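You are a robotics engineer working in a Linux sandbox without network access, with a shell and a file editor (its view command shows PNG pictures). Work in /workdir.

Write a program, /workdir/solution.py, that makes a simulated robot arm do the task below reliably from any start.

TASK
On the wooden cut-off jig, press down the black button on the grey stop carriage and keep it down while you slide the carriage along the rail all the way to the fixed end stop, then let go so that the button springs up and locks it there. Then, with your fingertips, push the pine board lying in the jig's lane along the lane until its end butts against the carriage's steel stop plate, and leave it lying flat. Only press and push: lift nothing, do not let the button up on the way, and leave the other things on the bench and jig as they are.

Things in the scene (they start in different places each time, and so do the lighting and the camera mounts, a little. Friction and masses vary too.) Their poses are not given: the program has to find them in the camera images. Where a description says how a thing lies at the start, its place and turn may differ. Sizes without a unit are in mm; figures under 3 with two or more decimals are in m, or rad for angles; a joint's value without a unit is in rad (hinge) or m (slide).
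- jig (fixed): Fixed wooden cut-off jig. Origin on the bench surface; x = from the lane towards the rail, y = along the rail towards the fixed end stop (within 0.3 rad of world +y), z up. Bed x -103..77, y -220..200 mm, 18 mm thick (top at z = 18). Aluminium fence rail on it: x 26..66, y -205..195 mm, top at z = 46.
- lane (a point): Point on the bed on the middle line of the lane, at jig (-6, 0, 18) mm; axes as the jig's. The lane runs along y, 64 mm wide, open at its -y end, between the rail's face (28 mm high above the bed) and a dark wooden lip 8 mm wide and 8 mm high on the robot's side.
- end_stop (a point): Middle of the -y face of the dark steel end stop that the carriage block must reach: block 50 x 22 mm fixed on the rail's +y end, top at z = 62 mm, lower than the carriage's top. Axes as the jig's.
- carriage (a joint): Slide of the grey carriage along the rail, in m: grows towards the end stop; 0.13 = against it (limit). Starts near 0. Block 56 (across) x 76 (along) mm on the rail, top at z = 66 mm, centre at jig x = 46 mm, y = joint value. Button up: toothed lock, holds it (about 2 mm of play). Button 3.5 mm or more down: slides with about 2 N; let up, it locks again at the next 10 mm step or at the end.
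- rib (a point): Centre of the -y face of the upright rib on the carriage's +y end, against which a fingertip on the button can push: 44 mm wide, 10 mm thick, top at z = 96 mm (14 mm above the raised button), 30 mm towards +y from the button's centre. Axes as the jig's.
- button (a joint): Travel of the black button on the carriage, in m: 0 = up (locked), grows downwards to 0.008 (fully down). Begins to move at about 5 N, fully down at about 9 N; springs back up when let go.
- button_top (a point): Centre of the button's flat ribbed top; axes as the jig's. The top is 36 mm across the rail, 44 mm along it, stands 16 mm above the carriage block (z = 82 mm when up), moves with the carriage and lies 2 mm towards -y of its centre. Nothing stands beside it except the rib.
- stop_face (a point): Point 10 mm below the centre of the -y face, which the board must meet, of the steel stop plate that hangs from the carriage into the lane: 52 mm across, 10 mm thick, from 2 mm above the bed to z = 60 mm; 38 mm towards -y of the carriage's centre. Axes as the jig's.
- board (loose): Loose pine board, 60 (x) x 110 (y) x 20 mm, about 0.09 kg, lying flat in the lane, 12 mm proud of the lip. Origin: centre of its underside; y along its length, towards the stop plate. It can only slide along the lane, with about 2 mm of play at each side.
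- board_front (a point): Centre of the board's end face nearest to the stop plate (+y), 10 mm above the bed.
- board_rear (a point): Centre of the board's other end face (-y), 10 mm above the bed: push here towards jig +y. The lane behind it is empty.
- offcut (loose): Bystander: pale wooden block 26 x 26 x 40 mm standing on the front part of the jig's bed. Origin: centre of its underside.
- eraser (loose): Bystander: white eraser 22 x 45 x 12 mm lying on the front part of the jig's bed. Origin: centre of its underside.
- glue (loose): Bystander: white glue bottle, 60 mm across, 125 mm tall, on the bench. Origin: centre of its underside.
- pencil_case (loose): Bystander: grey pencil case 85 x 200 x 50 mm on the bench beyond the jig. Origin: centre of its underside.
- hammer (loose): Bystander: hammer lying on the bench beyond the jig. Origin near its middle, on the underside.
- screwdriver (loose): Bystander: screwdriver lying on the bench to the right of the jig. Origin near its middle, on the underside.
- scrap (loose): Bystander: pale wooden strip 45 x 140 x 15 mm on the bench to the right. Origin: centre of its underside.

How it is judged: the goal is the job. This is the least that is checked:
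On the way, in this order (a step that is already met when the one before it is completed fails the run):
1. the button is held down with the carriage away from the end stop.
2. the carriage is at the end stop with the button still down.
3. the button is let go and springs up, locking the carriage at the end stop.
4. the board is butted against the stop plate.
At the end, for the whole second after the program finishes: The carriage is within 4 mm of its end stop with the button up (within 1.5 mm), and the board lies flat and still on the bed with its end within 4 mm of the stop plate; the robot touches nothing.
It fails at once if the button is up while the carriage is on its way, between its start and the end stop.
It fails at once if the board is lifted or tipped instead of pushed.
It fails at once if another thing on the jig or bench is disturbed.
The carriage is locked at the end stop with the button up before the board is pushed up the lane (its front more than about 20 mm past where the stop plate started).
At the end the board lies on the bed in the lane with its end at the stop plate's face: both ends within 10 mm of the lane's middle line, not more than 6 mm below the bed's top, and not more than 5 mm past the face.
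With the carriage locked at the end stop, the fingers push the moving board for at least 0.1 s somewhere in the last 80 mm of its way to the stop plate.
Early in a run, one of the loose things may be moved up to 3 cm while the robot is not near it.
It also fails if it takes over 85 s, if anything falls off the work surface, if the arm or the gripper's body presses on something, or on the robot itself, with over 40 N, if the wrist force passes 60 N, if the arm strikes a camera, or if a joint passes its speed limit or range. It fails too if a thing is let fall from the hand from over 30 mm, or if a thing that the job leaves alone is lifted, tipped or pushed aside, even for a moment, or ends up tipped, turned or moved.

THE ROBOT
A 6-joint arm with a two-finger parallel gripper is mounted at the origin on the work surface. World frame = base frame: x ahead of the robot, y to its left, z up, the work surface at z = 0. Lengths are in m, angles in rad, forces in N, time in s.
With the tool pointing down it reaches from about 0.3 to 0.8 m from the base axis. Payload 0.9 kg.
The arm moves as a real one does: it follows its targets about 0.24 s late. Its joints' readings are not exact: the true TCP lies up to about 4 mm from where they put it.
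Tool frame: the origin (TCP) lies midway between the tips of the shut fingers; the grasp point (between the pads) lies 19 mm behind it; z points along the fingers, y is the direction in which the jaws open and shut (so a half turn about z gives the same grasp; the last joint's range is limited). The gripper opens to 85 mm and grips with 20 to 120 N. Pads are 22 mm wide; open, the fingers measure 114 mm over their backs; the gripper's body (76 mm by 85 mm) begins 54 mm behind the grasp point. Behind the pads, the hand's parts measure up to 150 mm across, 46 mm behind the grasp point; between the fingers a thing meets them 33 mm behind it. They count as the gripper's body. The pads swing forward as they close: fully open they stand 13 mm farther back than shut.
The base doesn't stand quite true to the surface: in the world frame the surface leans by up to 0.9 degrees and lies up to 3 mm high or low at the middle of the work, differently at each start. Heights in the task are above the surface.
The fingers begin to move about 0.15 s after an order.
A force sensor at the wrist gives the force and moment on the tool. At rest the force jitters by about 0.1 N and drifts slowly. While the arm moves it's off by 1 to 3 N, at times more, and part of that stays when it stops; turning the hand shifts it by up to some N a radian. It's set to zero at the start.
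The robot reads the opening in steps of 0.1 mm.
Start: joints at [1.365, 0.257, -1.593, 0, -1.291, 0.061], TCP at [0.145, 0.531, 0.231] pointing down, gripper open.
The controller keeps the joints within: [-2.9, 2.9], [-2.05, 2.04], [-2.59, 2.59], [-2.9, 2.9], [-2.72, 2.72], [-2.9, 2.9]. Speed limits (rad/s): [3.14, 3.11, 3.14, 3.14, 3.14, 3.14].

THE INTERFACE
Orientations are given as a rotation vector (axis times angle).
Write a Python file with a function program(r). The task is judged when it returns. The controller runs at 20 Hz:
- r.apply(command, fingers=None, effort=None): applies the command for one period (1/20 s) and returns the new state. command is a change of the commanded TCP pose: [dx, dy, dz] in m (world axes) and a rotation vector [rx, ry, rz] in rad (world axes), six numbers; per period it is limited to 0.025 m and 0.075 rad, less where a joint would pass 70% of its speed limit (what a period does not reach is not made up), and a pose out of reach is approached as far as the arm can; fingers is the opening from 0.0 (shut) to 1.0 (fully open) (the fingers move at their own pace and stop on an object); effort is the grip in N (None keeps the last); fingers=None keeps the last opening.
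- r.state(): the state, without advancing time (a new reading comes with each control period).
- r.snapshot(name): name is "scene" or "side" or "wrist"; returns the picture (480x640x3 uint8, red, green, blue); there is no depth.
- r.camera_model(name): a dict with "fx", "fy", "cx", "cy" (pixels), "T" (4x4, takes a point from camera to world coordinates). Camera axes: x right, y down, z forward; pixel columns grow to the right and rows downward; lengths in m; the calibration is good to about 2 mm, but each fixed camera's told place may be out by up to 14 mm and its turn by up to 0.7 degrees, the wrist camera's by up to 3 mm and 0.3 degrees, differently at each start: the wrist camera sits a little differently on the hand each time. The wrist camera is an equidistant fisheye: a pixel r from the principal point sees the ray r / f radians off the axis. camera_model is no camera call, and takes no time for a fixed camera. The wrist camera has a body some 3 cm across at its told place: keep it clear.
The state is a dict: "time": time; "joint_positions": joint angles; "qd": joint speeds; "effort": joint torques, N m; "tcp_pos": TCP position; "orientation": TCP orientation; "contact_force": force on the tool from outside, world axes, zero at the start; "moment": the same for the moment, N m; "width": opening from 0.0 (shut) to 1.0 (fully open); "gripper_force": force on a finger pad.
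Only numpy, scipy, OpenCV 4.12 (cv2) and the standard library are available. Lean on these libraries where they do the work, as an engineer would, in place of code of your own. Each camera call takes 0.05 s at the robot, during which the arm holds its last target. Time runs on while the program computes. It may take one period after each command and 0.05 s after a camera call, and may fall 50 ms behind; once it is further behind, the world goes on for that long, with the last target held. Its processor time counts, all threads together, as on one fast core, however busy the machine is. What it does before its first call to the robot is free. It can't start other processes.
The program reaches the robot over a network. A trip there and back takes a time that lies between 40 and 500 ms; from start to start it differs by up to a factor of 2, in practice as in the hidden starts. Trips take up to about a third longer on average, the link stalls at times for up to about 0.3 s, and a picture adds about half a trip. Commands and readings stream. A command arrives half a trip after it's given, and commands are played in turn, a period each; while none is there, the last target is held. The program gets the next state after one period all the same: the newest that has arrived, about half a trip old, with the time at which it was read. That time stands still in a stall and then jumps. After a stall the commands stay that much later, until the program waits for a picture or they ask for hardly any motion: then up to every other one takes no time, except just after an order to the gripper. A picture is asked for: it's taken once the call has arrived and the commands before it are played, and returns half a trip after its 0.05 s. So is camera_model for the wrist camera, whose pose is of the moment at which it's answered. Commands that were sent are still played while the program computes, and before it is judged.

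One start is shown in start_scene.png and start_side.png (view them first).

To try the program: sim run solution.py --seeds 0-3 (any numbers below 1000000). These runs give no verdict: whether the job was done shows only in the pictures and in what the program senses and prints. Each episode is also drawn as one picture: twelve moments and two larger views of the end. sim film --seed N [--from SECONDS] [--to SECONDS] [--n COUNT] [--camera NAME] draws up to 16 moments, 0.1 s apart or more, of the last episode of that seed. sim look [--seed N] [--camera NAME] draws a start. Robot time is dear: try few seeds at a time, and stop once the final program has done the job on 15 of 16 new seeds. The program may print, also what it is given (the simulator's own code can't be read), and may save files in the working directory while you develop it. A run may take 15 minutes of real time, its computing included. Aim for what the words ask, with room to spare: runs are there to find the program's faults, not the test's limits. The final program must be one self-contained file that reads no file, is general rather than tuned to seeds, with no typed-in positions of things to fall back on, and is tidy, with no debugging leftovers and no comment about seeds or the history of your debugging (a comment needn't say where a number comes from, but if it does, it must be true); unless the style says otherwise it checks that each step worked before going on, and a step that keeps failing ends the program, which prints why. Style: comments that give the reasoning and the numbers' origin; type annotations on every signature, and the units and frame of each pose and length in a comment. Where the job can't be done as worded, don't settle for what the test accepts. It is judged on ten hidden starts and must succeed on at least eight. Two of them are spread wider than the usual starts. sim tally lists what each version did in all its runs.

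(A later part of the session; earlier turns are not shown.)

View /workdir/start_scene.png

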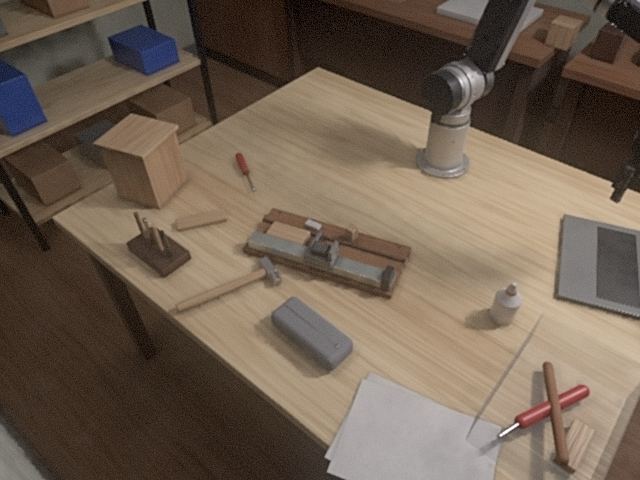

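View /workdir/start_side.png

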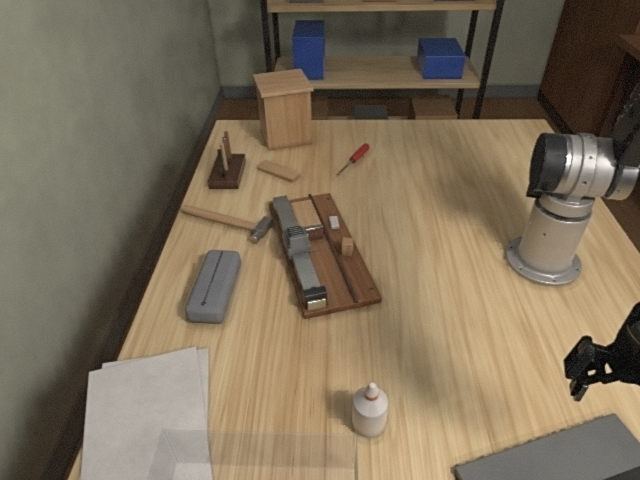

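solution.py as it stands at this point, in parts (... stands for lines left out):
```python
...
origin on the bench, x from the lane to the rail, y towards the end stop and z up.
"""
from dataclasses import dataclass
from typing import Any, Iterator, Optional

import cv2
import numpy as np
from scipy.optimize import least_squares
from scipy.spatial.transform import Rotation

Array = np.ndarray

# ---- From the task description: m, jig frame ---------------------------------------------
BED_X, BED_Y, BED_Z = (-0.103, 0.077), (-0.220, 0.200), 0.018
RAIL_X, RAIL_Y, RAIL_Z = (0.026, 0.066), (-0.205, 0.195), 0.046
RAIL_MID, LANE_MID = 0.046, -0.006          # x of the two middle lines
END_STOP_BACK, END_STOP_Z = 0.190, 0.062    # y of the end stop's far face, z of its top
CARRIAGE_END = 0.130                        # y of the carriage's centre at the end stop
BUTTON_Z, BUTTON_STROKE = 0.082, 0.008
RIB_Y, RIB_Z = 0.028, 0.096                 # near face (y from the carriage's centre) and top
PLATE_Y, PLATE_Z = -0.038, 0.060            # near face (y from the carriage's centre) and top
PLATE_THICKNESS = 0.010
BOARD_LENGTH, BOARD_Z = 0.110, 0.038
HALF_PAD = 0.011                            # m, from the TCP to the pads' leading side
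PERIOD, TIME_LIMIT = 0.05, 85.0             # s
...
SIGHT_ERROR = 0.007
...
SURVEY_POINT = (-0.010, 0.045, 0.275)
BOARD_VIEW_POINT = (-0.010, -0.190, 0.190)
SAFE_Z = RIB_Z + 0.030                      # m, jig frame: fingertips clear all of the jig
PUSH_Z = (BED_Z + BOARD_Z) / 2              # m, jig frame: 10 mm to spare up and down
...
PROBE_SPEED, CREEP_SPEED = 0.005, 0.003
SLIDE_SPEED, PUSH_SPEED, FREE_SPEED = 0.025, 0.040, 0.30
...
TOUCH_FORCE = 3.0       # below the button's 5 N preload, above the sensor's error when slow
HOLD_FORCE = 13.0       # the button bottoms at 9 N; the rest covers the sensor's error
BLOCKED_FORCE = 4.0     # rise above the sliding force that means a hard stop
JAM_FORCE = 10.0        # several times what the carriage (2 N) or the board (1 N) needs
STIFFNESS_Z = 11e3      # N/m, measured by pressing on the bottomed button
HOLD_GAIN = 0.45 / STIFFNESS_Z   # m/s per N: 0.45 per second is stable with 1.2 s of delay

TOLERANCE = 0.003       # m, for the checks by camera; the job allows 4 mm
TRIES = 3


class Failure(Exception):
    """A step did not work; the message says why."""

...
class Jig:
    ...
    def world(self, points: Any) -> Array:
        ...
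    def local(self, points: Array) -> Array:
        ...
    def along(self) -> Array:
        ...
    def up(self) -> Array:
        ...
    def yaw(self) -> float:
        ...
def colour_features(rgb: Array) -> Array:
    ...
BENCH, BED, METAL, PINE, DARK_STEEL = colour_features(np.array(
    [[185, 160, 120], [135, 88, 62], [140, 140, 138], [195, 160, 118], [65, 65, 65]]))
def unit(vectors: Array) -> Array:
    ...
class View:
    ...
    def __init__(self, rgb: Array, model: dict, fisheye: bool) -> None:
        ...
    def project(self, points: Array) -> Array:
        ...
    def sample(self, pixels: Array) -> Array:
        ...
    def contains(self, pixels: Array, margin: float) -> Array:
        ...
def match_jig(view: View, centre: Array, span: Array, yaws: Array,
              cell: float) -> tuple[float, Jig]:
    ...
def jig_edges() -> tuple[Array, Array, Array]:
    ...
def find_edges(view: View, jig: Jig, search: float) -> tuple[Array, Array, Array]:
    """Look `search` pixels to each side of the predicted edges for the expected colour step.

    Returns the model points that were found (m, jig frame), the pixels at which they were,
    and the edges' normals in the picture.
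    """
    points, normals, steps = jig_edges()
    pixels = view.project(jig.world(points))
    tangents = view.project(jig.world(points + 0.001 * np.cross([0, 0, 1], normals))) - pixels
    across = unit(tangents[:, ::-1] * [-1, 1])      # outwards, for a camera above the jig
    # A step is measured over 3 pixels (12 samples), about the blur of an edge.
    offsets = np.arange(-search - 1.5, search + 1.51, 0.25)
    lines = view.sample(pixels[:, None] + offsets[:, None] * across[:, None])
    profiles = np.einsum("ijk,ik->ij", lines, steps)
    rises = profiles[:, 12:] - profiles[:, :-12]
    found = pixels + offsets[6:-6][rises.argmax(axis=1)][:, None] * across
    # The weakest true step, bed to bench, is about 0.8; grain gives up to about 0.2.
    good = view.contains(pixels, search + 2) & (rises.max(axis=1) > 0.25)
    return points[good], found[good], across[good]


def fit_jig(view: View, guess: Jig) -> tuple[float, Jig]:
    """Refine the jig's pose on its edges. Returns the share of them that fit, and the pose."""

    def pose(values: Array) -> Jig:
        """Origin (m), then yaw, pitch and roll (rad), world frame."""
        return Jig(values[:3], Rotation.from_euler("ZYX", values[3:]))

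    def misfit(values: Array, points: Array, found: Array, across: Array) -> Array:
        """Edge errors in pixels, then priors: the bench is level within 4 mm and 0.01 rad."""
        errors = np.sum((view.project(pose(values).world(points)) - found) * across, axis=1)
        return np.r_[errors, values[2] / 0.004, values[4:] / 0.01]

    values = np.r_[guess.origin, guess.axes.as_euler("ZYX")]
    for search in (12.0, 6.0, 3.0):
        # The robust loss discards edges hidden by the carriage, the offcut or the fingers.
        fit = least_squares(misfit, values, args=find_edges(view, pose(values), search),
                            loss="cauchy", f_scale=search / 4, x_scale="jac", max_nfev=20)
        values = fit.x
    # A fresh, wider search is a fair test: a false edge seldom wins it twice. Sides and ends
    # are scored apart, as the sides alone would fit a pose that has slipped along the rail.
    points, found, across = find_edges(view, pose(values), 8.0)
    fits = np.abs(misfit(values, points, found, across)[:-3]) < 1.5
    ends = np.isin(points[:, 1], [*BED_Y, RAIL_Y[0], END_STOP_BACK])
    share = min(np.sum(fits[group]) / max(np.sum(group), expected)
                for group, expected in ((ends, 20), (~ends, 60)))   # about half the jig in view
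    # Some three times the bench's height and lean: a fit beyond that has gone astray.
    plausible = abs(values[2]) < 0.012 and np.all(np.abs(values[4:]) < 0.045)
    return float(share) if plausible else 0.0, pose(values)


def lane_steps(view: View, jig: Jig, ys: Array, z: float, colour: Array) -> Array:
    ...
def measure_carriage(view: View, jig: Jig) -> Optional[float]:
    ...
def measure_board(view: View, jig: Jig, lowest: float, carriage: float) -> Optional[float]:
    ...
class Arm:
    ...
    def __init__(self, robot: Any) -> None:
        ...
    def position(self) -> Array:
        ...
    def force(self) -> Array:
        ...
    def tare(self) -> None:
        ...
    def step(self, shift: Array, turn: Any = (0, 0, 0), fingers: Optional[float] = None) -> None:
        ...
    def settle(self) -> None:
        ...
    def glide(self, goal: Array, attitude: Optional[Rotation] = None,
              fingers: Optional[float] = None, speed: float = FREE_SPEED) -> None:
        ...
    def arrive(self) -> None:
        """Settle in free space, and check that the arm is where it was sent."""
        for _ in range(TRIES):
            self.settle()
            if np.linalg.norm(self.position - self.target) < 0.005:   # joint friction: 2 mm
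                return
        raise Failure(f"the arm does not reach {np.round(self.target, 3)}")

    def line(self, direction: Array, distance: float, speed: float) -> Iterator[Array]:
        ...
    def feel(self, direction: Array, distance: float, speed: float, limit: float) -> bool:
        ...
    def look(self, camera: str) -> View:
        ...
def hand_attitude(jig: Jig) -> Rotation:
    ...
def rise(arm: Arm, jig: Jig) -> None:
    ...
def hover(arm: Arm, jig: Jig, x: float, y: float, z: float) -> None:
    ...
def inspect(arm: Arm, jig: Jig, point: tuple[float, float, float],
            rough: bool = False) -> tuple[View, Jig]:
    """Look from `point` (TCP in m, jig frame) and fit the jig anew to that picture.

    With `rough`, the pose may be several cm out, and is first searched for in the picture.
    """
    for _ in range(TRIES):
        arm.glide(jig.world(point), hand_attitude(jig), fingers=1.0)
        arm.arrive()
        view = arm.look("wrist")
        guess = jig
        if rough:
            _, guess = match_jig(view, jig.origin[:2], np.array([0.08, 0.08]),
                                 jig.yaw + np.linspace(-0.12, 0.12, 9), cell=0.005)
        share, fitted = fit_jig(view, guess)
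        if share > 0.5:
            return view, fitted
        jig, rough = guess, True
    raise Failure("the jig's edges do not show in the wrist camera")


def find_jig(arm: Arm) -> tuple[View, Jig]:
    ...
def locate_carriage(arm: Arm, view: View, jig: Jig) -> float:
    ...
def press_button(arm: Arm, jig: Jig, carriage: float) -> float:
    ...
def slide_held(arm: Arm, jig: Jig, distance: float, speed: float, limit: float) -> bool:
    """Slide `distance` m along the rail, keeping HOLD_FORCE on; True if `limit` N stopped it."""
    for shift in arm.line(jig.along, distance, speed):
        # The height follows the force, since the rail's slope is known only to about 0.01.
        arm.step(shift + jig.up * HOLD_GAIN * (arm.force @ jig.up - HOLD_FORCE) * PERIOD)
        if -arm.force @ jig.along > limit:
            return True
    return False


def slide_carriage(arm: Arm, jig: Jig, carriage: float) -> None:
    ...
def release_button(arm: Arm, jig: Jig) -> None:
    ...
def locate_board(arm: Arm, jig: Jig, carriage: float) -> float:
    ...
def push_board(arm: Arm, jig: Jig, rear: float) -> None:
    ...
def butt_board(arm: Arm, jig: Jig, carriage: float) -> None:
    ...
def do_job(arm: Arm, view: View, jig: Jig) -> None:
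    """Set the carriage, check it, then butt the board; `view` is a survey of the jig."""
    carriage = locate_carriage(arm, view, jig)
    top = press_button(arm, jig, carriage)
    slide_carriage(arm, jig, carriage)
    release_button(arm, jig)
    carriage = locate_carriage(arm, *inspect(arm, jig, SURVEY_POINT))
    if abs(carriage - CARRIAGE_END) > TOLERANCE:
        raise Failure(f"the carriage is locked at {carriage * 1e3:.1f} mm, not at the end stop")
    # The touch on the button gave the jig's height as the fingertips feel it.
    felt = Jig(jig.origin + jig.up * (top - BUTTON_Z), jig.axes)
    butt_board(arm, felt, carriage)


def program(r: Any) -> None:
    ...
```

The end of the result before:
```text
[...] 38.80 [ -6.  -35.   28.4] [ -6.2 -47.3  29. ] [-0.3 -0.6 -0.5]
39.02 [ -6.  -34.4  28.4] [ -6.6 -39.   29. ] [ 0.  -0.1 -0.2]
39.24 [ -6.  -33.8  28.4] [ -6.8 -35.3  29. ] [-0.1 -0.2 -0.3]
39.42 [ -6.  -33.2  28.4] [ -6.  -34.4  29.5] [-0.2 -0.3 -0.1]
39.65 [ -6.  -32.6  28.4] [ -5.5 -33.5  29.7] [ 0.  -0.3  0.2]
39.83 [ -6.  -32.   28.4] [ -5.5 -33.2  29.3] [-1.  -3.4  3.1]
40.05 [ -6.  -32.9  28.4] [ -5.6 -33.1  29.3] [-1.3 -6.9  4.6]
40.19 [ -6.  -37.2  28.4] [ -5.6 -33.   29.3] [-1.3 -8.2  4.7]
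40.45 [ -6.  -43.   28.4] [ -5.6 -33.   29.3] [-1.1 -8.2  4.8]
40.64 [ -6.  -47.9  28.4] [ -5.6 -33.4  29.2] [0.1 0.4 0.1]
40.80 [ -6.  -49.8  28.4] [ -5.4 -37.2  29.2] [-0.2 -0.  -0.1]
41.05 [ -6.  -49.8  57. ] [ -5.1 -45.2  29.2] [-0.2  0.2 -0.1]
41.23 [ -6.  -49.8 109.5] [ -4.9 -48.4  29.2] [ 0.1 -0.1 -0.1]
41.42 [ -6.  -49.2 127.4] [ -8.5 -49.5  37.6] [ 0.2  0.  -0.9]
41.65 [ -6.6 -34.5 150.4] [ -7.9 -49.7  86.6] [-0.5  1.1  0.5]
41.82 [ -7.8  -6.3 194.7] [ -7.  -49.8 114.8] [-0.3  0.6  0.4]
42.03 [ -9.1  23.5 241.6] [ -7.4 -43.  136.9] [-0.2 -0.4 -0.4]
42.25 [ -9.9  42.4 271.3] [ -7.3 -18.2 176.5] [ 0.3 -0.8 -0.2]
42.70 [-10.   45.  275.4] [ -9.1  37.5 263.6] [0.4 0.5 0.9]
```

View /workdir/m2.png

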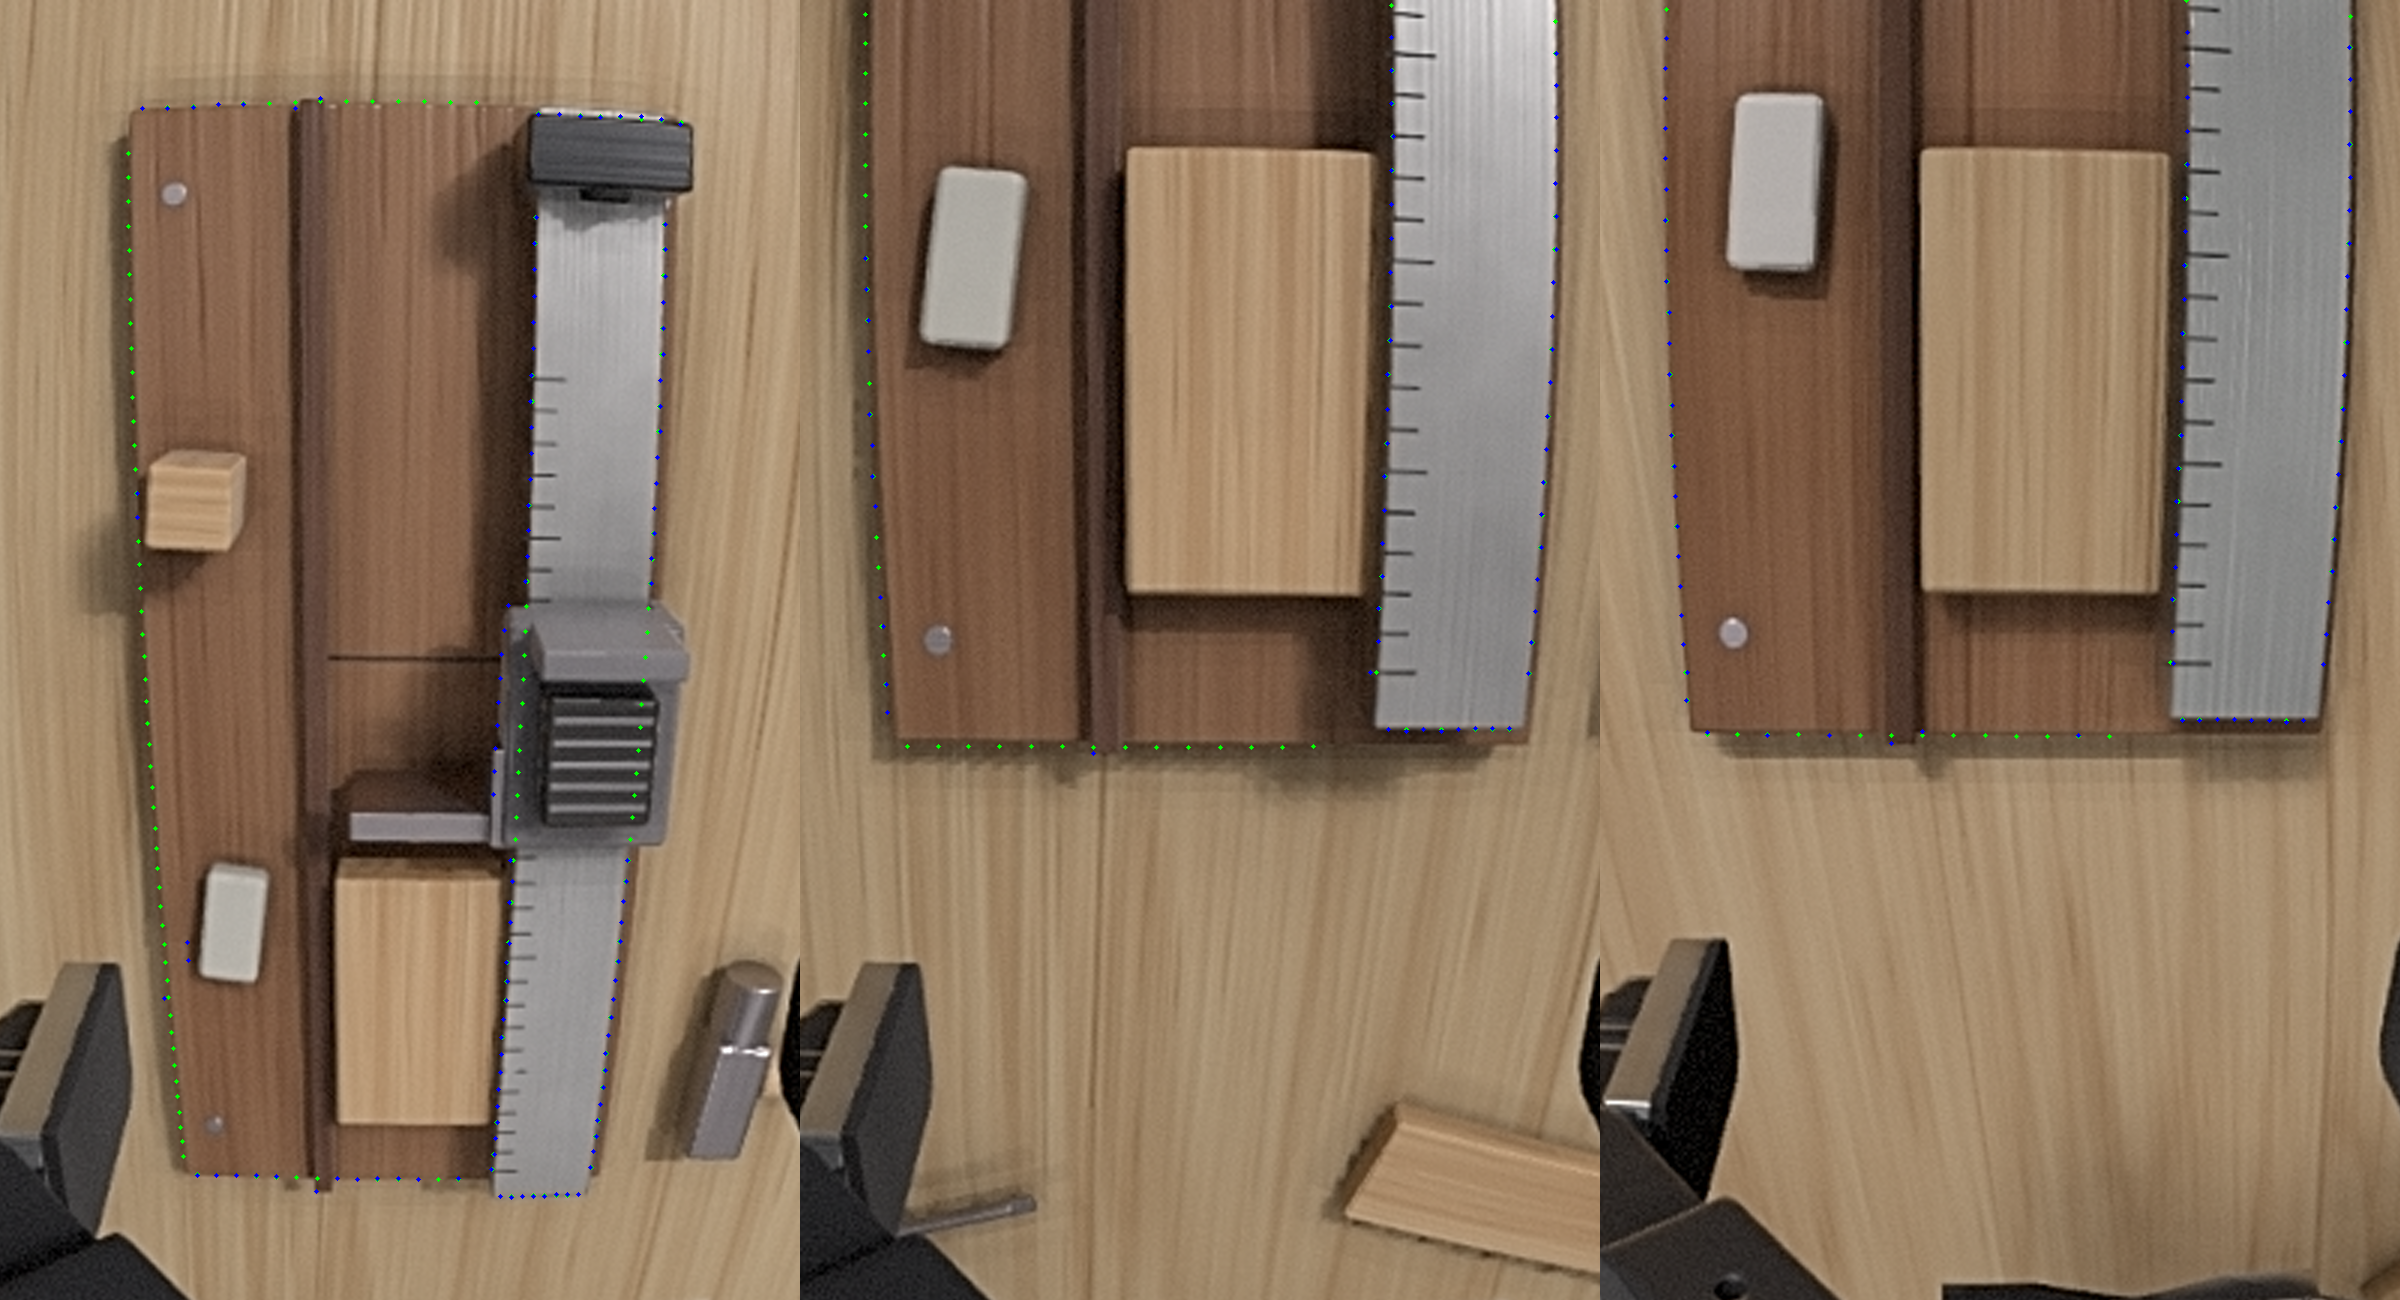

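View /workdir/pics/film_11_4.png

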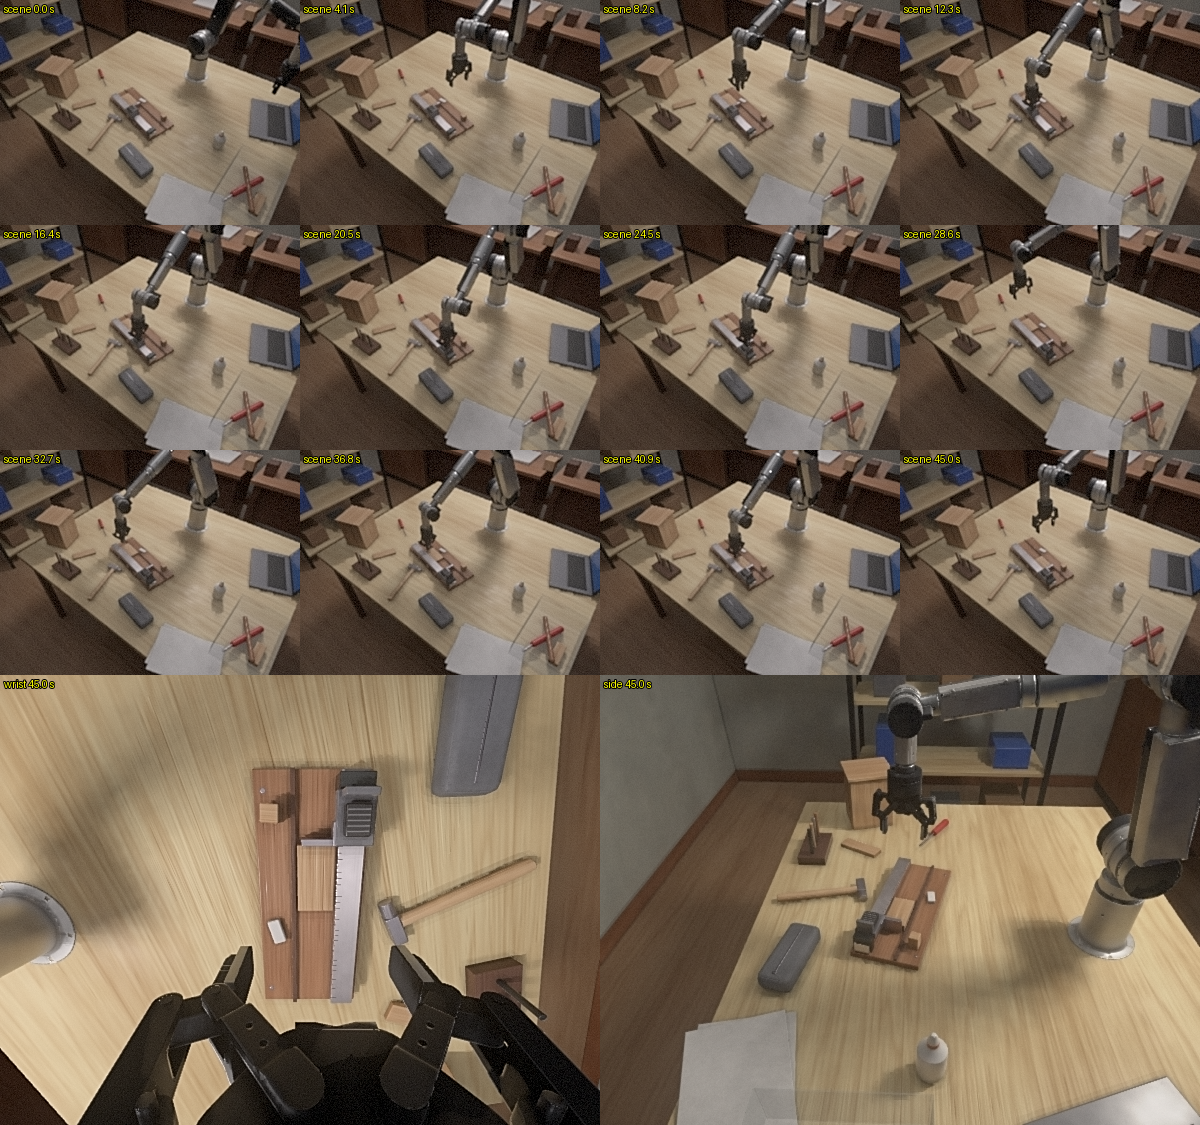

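```bash
cd /workdir; python3 - <<'E'
s=open('solution.py').read()
a=s.index("    # A step is measured over 3 pixels"); b=s.index("    return points[good]")
s=s[:a]+'''    offsets = np.arange(-search - 5, search + 5.01, 0.25)
    lines = view.sample(pixels[:, None] + offsets[:, None] * across[:, None])
    profiles = np.einsum("ijk,ik->ij", lines, steps)
    # The camera blurs colour more than brightness, so a step is taken over some 7 pixels. A
    # Gaussian slope, scaled to give a sharp step's height, still peaks sharply on a crisp one.
    sigma = 8.0                                     # samples, a quarter pixel each
    rises = gaussian_filter1d(profiles, sigma, order=1)[:, 20:-20] * sigma * np.sqrt(2 * np.pi)
    found = pixels + offsets[20:-20][rises.argmax(axis=1)][:, None] * across
    # In my pictures a bed edge in shadow gives about 0.3, wood grain mostly under 0.1.
    good = view.contains(pixels, search + 2) & (rises.max(axis=1) > 0.15)
'''+s[b:]
s=s.replace("from scipy.optimize","from scipy.ndimage import gaussian_filter1d\nfrom scipy.optimize")
s=s.replace("good = view.contains(pixels, search + 2) & (rises.max(axis=1) > 0.15)","good = view.contains(pixels, search + 2) & (rises.max(axis=1) > 0.15)")
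open('solution.py','w').write(s)
open('dev/sol_dbg.py','w').write(s.replace("    return points[good]","    global RM; RM=rises.max(axis=1)[view.contains(pixels, search + 2)&(points[:,2]==BED_Z)]\n    return points[good]"))
E
cat > dev/t5.py <<'E'
import sys,pickle,glob; sys.path.insert(0,'dev')
import sol_dbg as S
from sol_dbg import *
np.set_printoptions(precision=3,suppress=True,linewidth=200)
rng=np.random.default_rng(0)
for f in sorted(glob.glob('data/r_*')):
    L,o,R,pics=pickle.load(open(f,'rb')); J=Jig(o,Rotation.from_matrix(R)); print(f)
    for p in pics[2:]:
        v=View(*p,True); q,F=fit_jig(v,J); rm=np.percentile(S.RM,[10,50])
        G=Jig(F.world([.03,.04,0]),F.axes); find_edges(v,G,8.); g=np.percentile(S.RM,[50,75])
        d=[]
        for k in range(3):
            q2,F2=fit_jig(v,Jig(np.r_[F.origin[:2]+rng.uniform(-.01,.01,2),0],Rotation.from_euler('z',F.yaw+rng.uniform(-.02,.02)))); d.append(np.linalg.norm(F2.origin-F.origin)*1e3)
        print(f"  {q:.2f}",F.origin*1e3,F.axes.as_euler('ZYX'),rm,g,'bad',round(fit_jig(v,G)[0],2),np.array(d),measure_carriage(v,F))
E
python3 dev/t5.py
```

```text
data/r_0.417_-0.172.pkl
  0.93 [ 416.359 -171.624    2.96 ] [ 0.208 -0.001  0.001] [0.378 0.489] [0.046 0.088] bad 0.0 [0.098 0.029 0.012] 3.469446951953614e-17
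  0.91 [ 416.393 -171.832    3.104] [0.208 0.    0.002] [0.418 0.495] [0.049 0.1  ] bad 0.0 [0.046 0.316 0.079] 3.469446951953614e-17
  0.94 [ 416.464 -171.962    3.22 ] [0.207 0.    0.002] [0.419 0.488] [0.053 0.103] bad 0.0 [0.015 0.082 0.041] 0.12975000000000014
  0.95 [ 416.912 -173.391    2.938] [ 0.207  0.006 -0.   ] [0.343 0.42 ] [0.033 0.057] bad 0.0 [0.034 0.037 0.086] None
  0.94 [ 416.651 -172.118    3.212] [0.207 0.002 0.004] [0.409 0.49 ] [0.048 0.087] bad 0.0 [0.038 0.036 0.043] 0.13050000000000014
data/r_0.523_0.083.pkl
  0.86 [522.642  82.866  -0.879] [-0.136 -0.004  0.018] [0.301 0.466] [0.04 0.07] bad 0.0 [0.072 0.039 0.113] -0.0009999999999999662
  0.90 [522.942  82.935  -0.237] [-0.136 -0.008  0.018] [0.261 0.462] [0.058 0.078] bad 0.0 [0.035 0.009 0.039] -0.0009999999999999662
  0.91 [522.849  83.073  -0.642] [-0.136 -0.006  0.016] [0.273 0.461] [0.057 0.077] bad 0.0 [0.008 0.036 0.053] 0.12900000000000014
  0.95 [524.879  80.267  -0.472] [-0.138 -0.004  0.015] [0.244 0.483] [0.05  0.072] bad 0.0 [0.071 0.013 0.11 ] None
  0.94 [522.946  83.317  -0.384] [-0.136 -0.007  0.017] [0.287 0.464] [0.057 0.075] bad 0.0 [0.015 0.032 0.037] 0.12950000000000014
data/r_0.537_0.003.pkl
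  0.81 [534.793   2.71    3.341] [0.047 0.005 0.023] [0.19  0.253] [0.023 0.052] bad 0.0 [0.089 0.072 0.105] 0.0022500000000000367
  0.76 [535.039   2.211   3.138] [0.047 0.001 0.026] [0.192 0.243] [0.032 0.086] bad 0.02 [0.158 0.179 0.088] 0.0020000000000000365
  0.80 [535.295   2.446   1.921] [0.047 0.002 0.014] [0.181 0.246] [0.033 0.088] bad 0.0 [0.065 0.101 0.047] 0.13075000000000014
  0.91 [537.293   0.355   0.339] [0.043 0.01  0.003] [0.166 0.217] [0.062 0.158] bad 0.15 [0.152 0.082 0.156] None
  0.77 [537.339   0.489   0.216] [0.043 0.01  0.002] [0.158 0.217] [0.05  0.153] bad 0.1 [0.034 0.038 0.032] None
  0.94 [537.369   0.888   1.019] [0.043 0.005 0.004] [0.171 0.202] [0.051 0.128] bad 0.05 [0.033 0.158 0.044] None
data/r_0.545_-0.074.pkl
  0.77 [544.349 -74.643   2.301] [-0.254 -0.017 -0.004] [0.253 0.377] [0.044 0.095] bad 0.0 [0.152 0.071 0.043] -0.0017499999999999669
  0.75 [544.144 -75.266   1.999] [-0.254 -0.013 -0.004] [0.264 0.39 ] [0.054 0.091] bad 0.0 [0.029 0.078 0.102] -0.0012499999999999664
  0.77 [544.015 -75.868   1.825] [-0.254 -0.011 -0.003] [0.262 0.373] [0.055 0.09 ] bad 0.0 [0.053 0.03  0.101] 0.12925000000000014
  0.95 [544.65  -78.272   1.818] [-0.257 -0.003 -0.003] [0.333 0.384] [0.047 0.11 ] bad 0.0 [0.029 0.141 0.794] None
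  0.82 [544.385 -74.881   2.363] [-0.254 -0.017 -0.003] [0.255 0.381] [0.056 0.094] bad 0.08 [0.109 0.089 0.13 ] 0.12900000000000014
data/r_0.561_-0.077.pkl
  0.83 [562.034 -72.798  -0.904] [-0.251 -0.004  0.017] [0.377 0.478] [0.071 0.089] bad 0.0 [0.025 0.025 0.03 ] 0.0005000000000000351
  0.86 [561.96  -74.215  -1.092] [-0.252 -0.     0.018] [0.405 0.476] [0.066 0.082] bad 0.0 [0.041 0.035 0.055] 0.001500000000000036
  0.89 [562.176 -73.687  -0.7  ] [-0.252 -0.002  0.015] [0.426 0.472] [0.07  0.082] bad 0.0 [0.055 0.022 0.062] 0.13075000000000014
  0.89 [562.15  -73.621  -0.825] [-0.251 -0.002  0.014] [0.421 0.473] [0.065 0.085] bad 0.0 [0.12  0.143 0.093] 0.13100000000000014
  0.95 [563.906 -75.238   0.111] [-0.253 -0.003  0.014] [0.35  0.478] [0.053 0.081] bad 0.02 [0.028 0.012 0.036] None
  0.89 [562.288 -73.74   -0.517] [-0.253 -0.001  0.02 ] [0.424 0.483] [0.064 0.086] bad 0.0 [0.145 0.07  0.07 ] 0.13175000000000014
data/r_0.562_-0.073.pkl
  0.84 [561.591 -72.806  -1.443] [-0.252 -0.003  0.017] [0.383 0.484] [0.066 0.092] bad 0.0 [0.065 0.059 0.084] -0.0009999999999999662
  0.91 [562.09  -72.642  -0.793] [-0.252 -0.006  0.014] [0.358 0.477] [0.065 0.087] bad 0.0 [0.037 0.051 0.047] 3.469446951953614e-17
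  0.94 [562.138 -72.319  -0.879] [-0.251 -0.006  0.012] [0.357 0.479] [0.062 0.08 ] bad 0.0 [0.012 0.01  0.056] 0.12950000000000014
  0.95 [563.465 -75.067  -0.063] [-0.253 -0.     0.019] [0.388 0.465] [0.044 0.075] bad 0.07 [0.044 0.155 0.039] None
  0.94 [562.067 -72.532  -0.929] [-0.252 -0.003  0.012] [0.351 0.475] [0.066 0.087] bad 0.0 [0.016 0.011 0.029] 0.13000000000000014
```

```bash
cd /workdir; python3 - <<'E'
s=open('solution.py').read()
s=s.replace("in shadow gives about 0.3, wood grain mostly under 0.1.","in shadow gives about 0.2, wood grain mostly under 0.1.").replace("rises.max(axis=1) > 0.15","rises.max(axis=1) > 0.12")
s=s.replace('''    for _ in range(TRIES):
        arm.glide(jig.world(point), hand_attitude(jig), fingers=1.0)
''','''    for attempt in range(TRIES):
        # Each further try is from 15 mm aside, to shift the glare and the hand's shadow.
        aside = np.array([0.015 * attempt, 0.0, 0.0])
        arm.glide(jig.world(point + aside), hand_attitude(jig), fingers=1.0)
''')
s=s.replace('''    if abs(carriage - CARRIAGE_END) > TOLERANCE:
''','''    if carriage < CARRIAGE_END - 0.005:     # half way to the lock's last step before the end
''')
s=s.replace("TOLERANCE = 0.003       # m, for the checks by camera; the job allows 4 mm","TOLERANCE = 0.003       # m, error allowed in a length seen along the rail; the job allows 4 mm")
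open('solution.py','w').write(s)
E
for s in $(seq 100 123); do a=$(sim look --seed $s --camera side | awk '{print $2}'); b=$(sim look --seed $s --camera scene| awk '{print $2}'); echo $s $a $b; done > looks.txt
cat > dev/t6.py <<'E'
import sys,pickle; sys.path.insert(0,'.')
from solution import *
L,o,R,pics=pickle.load(open('data/r_0.417_-0.172.pkl','rb'))
for l in open('looks.txt'):
    s,*f=l.split()
    print(s,*[(round(q,2),j.origin[:2].round(3).tolist(),round(j.yaw,2)) for q,j in (match_jig(View(cv2.imread(f[k])[...,::-1],pics[k][1],False),np.array([.55,0]),np.array([.25,.4]),np.linspace(-.45,.45,16),.008) for k in (0,1))])
m=pics[0][1];T=np.array(m['T'])
for u,v,z in((912,150,0),(960,146,0),(868,188,0)):
    d=T[:3,:3]@[(u-640-m['cx'])/m['fx'],(v-m['cy'])/m['fy'],1]; print(T[:3,3]+d*(z-T[2,3])/d[2])
E
python3 dev/t6.py
```

```text
100 (0.64, [0.566, 0.144], -0.27) (0.52, [0.598, 0.136], -0.21)
101 (0.64, [0.558, -0.048], -0.33) (0.42, [0.59, -0.064], -0.27)
102 (0.62, [0.454, -0.064], -0.09) (0.5, [0.438, -0.064], -0.09)
103 (0.61, [0.446, 0.096], 0.21) (0.34, [0.462, 0.08], 0.21)
104 (0.6, [0.542, -0.008], -0.27) (0.48, [0.534, 0.016], -0.27)
105 (0.76, [0.582, 0.192], 0.03) (0.65, [0.598, 0.2], -0.03)
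106 (0.7, [0.494, 0.024], 0.09) (0.49, [0.51, 0.0], 0.15)
107 (0.7, [0.502, 0.032], 0.15) (0.42, [0.494, 0.016], 0.15)
108 (0.62, [0.502, 0.08], -0.09) (0.49, [0.518, 0.104], -0.15)
109 (0.6, [0.486, 0.112], -0.09) (0.35, [0.478, 0.12], -0.15)
110 (0.58, [0.462, -0.088], -0.39) (0.58, [0.486, -0.08], -0.33)
111 (0.61, [0.558, -0.032], 0.09) (0.31, [0.566, -0.064], 0.03)
112 (0.63, [0.574, 0.024], -0.33) (0.67, [0.566, 0.048], -0.33)
113 (0.69, [0.502, -0.016], 0.03) (0.33, [0.542, 0.0], 0.03)
114 (0.66, [0.59, 0.024], -0.03) (0.56, [0.582, 0.032], 0.03)
115 (0.7, [0.454, 0.04], 0.03) (0.52, [0.502, 0.064], 0.03)
116 (0.73, [0.55, 0.096], 0.27) (0.49, [0.55, 0.072], 0.27)
117 (0.59, [0.55, 0.048], -0.09) (0.52, [0.55, 0.032], -0.09)
118 (0.71, [0.494, 0.176], -0.21) (0.48, [0.494, 0.2], -0.21)
119 (0.67, [0.526, 0.016], -0.21) (0.42, [0.51, 0.048], -0.27)
120 (0.65, [0.494, -0.12], 0.09) (0.34, [0.486, -0.104], 0.09)
121 (0.66, [0.55, 0.04], 0.03) (0.55, [0.582, 0.04], -0.03)
122 (0.64, [0.51, -0.008], -0.21) (0.57, [0.518, -0.016], -0.21)
123 (0.67, [0.526, -0.08], -0.21) (0.62, [0.55, -0.048], -0.15)
[ 0.73739817 -0.53015613  0.        ]
[ 0.57838277 -0.56568774  0.        ]
[ 0.83989491 -0.2969537   0.        ]
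```

```bash
cd /workdir; python3 - <<'E'
s=open('solution.py').read()
s=s.replace('''HOLD_FORCE) * PERIOD)
''','''HOLD_FORCE) * PERIOD)
        if arm.force @ jig.up < TOUCH_FORCE:
            raise Failure("the fingertips lost the button during the slide")
''')
open('solution.py','w').write(s)
E
cat solution.py dev/wrap.py > logged.py; sim run logged.py --seeds 3; sim run logged.py --seeds 110; sim run logged.py --seeds 105
```

```text
seed 3: ran (51.27 s, 0.38 s of it while the program computed)
  peaks (forces smoothed over 0.04 s; joint_speed as a share of its limit): {'wrist_N': 12.55, 'joint_speed': 0.25}
  printed:
    done: carriage at 132.3 mm, gap to the board -0.0 mm
      0.0 match_jig (0.68, [534.0, 24.0, 0.0], [0.03, 0.0, 0.0])
      0.0 match_jig (0.55, [542.0, 8.0, 0.0], [0.03, 0.0, 0.0])
      5.3 match_jig (0.64, [539.0, 4.0, 0.0], [0.03, 0.0, 0.0])
      5.3 fit_jig (0.81, [534.7, 2.7, 3.5], [0.047, 0.006, 0.024])
      7.5 fit_jig (0.82, [535.2, 2.2, 3.6], [0.048, 0.0, 0.029])
      7.5 measure_carriage 2.5
     15.7 press_button 79.3 Fmin [-2.4 -0.4 -0.5] Fmax [0.1 0.6 8.4] at [46.4 10.7 71.5]
     24.7 slide_carriage None Fmin [-3.  -9.1  7.8] Fmax [ 3.8 -0.3  8.7] at [ 46.1 141.7  68.3] z 68.3..71.5
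     27.5 release_button None Fmin [-0.2 -9.1 -0.6] Fmax [3.8 0.4 8.6] at [ 46.  143.8  90.6]
     29.3 fit_jig (0.85, [535.2, 2.3, 3.1], [0.048, 0.003, 0.024])
     29.3 measure_carriage 131.5
     32.4 fit_jig (0.86, [537.4, 0.8, 1.5], [0.043, 0.005, 0.011])
     32.4 measure_board -172.2
     47.0 push_board None Fmin [-1.9 -9.6 -0.5] Fmax [0.4 0.5 0.6] at [ -5.6 -44.9  26.9] ymax -29.5 zmin 23.4
     48.9 fit_jig (0.84, [535.3, 2.2, 3.2], [0.047, 0.002, 0.026])
     48.9 measure_carriage 132.3
     48.9 measure_board -15.7
    q6 min -1.91
    data/r_0.535_0.002.pkl
seed 3 drawn, picture: /workdir/pics/film_12_3.png
1 run
seed 110: ran (49.89 s, 0.31 s of it while the program computed)
  peaks (forces smoothed over 0.04 s; joint_speed as a share of its limit): {'wrist_N': 15.34, 'joint_speed': 0.24}
  printed:
    done: carriage at 131.3 mm, gap to the board -0.3 mm
      0.0 match_jig (0.56, [478.0, -136.0, 0.0], [-0.33, 0.0, 0.0])
      0.0 match_jig (0.57, [470.0, -96.0, 0.0], [-0.33, 0.0, 0.0])
      5.3 match_jig (0.58, [465.0, -121.0, 0.0], [-0.3, 0.0, 0.0])
      5.3 fit_jig (0.86, [461.0, -128.3, 3.9], [-0.288, -0.013, 0.02])
      7.4 fit_jig (0.84, [460.3, -129.7, 4.0], [-0.288, -0.002, 0.021])
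      7.4 measure_carriage 1.3
     15.1 press_button 79.7 Fmin [-2.7 -0.1 -0.1] Fmax [0.2 0.7 8.6] at [46.3  9.6 71.9]
     23.5 slide_carriage None Fmin [ -2.6 -10.3   8.5] Fmax [ 2.1  0.2 14.7] at [ 45.6 139.8  69.6] z 69.6..71.8
     26.3 release_button None Fmin [ -0.6 -10.3  -0.4] Fmax [ 3.5  0.5 11.7] at [ 45.9 141.8  92.5]
     28.3 fit_jig (0.91, [460.7, -129.6, 4.4], [-0.287, -0.005, 0.023])
     28.3 measure_carriage 130.0
     31.3 fit_jig (0.98, [462.2, -132.5, 2.0], [-0.293, -0.006, 0.003])
     31.3 measure_board -182.2
     45.9 push_board None Fmin [ -1.3 -10.9  -1.5] Fmax [0.2 0.5 0.5] at [ -6.3 -45.8  28.4] ymax -30.3 zmin 24.2
     47.7 fit_jig (0.89, [460.9, -129.8, 5.2], [-0.29, -0.009, 0.032])
     47.7 measure_carriage 131.3
     47.7 measure_board -16.5
    q6 min -1.91
    data/r_0.460_-0.130.pkl
seed 110 drawn, picture: /workdir/pics/film_13_110.png
1 run
seed 105: ran (45.75 s, 0.52 s of it while the program computed)
  peaks (forces smoothed over 0.04 s; joint_speed as a share of its limit): {'wrist_N': 13.98, 'joint_speed': 0.21}
  printed:
    done: carriage at 131.0 mm, gap to the board -0.0 mm
      0.0 match_jig (0.75, [566.0, 168.0, 0.0], [-0.03, 0.0, 0.0])
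      0.0 match_jig (0.67, [550.0, 160.0, 0.0], [0.03, 0.0, 0.0])
      4.6 match_jig (0.71, [576.0, 173.0, 0.0], [0.0, 0.0, 0.0])
      4.6 fit_jig (0.88, [572.8, 167.3, 6.0], [0.004, 0.013, 0.017])
      4.6 measure_carriage 1.3
     12.0 press_button 81.8 Fmin [-2.3 -2.  -0.1] Fmax [0.3 0.3 8.7] at [46.3  9.6 74.1]
     20.2 slide_carriage None Fmin [-2.3 -9.   8.3] Fmax [ 2.1 -1.7 13.7] at [ 46.2 139.3  71.4] z 71.3..74.1
     23.1 release_button None Fmin [-0.4 -9.1 -0.6] Fmax [ 4.1  0.3 10.7] at [ 45.9 141.4  93. ]
     25.0 fit_jig (0.91, [572.9, 167.2, 6.1], [0.004, 0.014, 0.016])
     25.0 measure_carriage 130.8
     27.9 fit_jig (0.95, [574.2, 166.1, 6.6], [0.001, 0.012, 0.01])
     27.9 measure_board -162.7
     41.6 push_board None Fmin [-1.  -8.6 -0.7] Fmax [0.6 0.4 2.3] at [ -5.2 -46.   29.7] ymax -31.1 zmin 26.9
     43.5 fit_jig (0.91, [572.9, 167.5, 6.2], [0.004, 0.013, 0.017])
     43.5 measure_carriage 131.0
     43.5 measure_board -17.0
    q6 min -1.56
    data/r_0.573_0.167.pkl
seed 105 drawn, picture: /workdir/pics/film_14_105.png
1 run
```

```bash
cd /workdir; cat > dev/t7.py <<'E'
import sys,pickle,glob,types
import numpy as np
src=open('solution.py').read()
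np.set_printoptions(precision=1,suppress=True,linewidth=200)
old="        return np.r_[errors, values[2] / 0.004, values[4:] / 0.01]"
for name,n in (('now',1),('x10',10),('x40',40),('x200',200)):
    S=types.ModuleType('S'); sys.modules['S']=S
    exec(src.replace(old,f"        return np.r_[errors, np.tile(values[4:] / 0.03, {n*9}), values[2] / 0.004]").replace("[:-3]) < 1.5","[:len(points)]) < 1.5"),S.__dict__)
    print(name); rows=[]
    for f in sorted(glob.glob('data/r_*')):
        L,o,R,pics=pickle.load(open(f,'rb')); J=S.Jig(o,S.Rotation.from_matrix(R))
        P=L[(L[:,9]>8.0)][:,4:7]; y=J.local(P)[:,1]; a=P[np.argmin(abs(y-30))] if 0 else P[np.argmin(abs(y-.03))]; b=P[np.argmin(abs(y-.135))]
        v=S.View(*pics[2 if 'r_0.573' in f else 3],True); q,F=S.fit_jig(v,J)
        v2=S.View(*pics[3 if 'r_0.573' in f else 4],True); q2,F2=S.fit_jig(v2,J)
        rows.append([q*100,q2*100,F.local(a)[2]*1e3-74,(F.local(b)[2]-F.local(a)[2])*1e3,(b[2]-a[2])*1e3,S.measure_carriage(v,F)*1e3,S.measure_carriage(v2,F2)*1e3])
    print(np.array(rows).T)
E
python3 dev/t7.py
```

```text
now
[[ 91.3  79.5  89.1  81.1  77.2  72.7  84.5  92.1  89.1]
 [ 93.7  86.4  93.2  85.8  78.   77.3  88.1  93.7  91.3]
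 [  0.3  -2.6   2.9  -2.8  -2.6   3.4   2.4   2.2  -0.8]
 [ -0.   -1.   -0.2  -1.7  -2.4   0.    0.1  -0.2  -1.2]
 [  0.2   0.9   1.6   1.1   0.2  -0.4   1.7   1.2   0.4]
 [  0.    1.3  -1.5   2.3   2.   -1.2   1.   -0.2   1. ]
 [129.5 129.8 128.8 131.3 130.5 129.3 130.3 129.5 130.8]]
x10
[[ 91.3  52.3  87.6  73.8  76.4  72.7  85.   91.3  88.3]
 [ 93.7  70.5  92.9  80.3  78.   79.5  88.1  93.7  86.6]
 [  0.3  -1.6   4.7   0.3   0.2   3.8   2.3   3.4   0.2]
 [  0.1   0.3   0.9   0.6  -0.3  -0.2   1.3   0.6  -0.2]
 [  0.2   0.9   1.6   1.1   0.2  -0.4   1.7   1.2   0.4]
 [ -0.2   0.   -2.7  -0.5  -0.5  -1.   -1.2  -1.2  -0.2]
 [129.5 128.5 127.8 129.5 129.8 129.5 128.8 128.8 129.5]]
x40
[[ 92.1  47.7  87.6  73.8  77.2  72.7  85.2  90.6  77.3]
 [ 93.7  63.6  92.1  78.   78.   79.5  88.9  93.7  81.1]
 [  0.3  -1.2   5.4   1.1   0.7   3.7   2.3   3.9   0.9]
 [  0.2   0.8   1.4   1.    0.1  -0.3   1.6   1.    0.3]
 [  0.2   0.9   1.6   1.1   0.2  -0.4   1.7   1.2   0.4]
 [ -0.2  -0.5  -3.2  -1.   -1.   -0.7  -1.7  -1.5  -0.7]
 [129.5 128.3 127.5 129.  129.5 129.5 128.3 128.5 129.3]]
x200
[[ 92.1  38.6  86.8  72.2  75.6  70.5  85.2  90.6  76.6]
 [ 93.7  63.6  91.3  77.2  78.   79.5  88.1  93.7  78.7]
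 [  0.3  -1.6   5.6   1.1   0.8   3.7   2.3   4.    1. ]
 [  0.2   0.9   1.6   1.1   0.2  -0.4   1.7   1.2   0.4]
 [  0.2   0.9   1.6   1.1   0.2  -0.4   1.7   1.2   0.4]
 [ -0.2  -1.2  -3.5  -1.2  -1.   -0.7  -2.   -1.7  -0.7]
 [129.5 128.  127.3 129.  129.5 129.5 128.3 128.3 129. ]]
```

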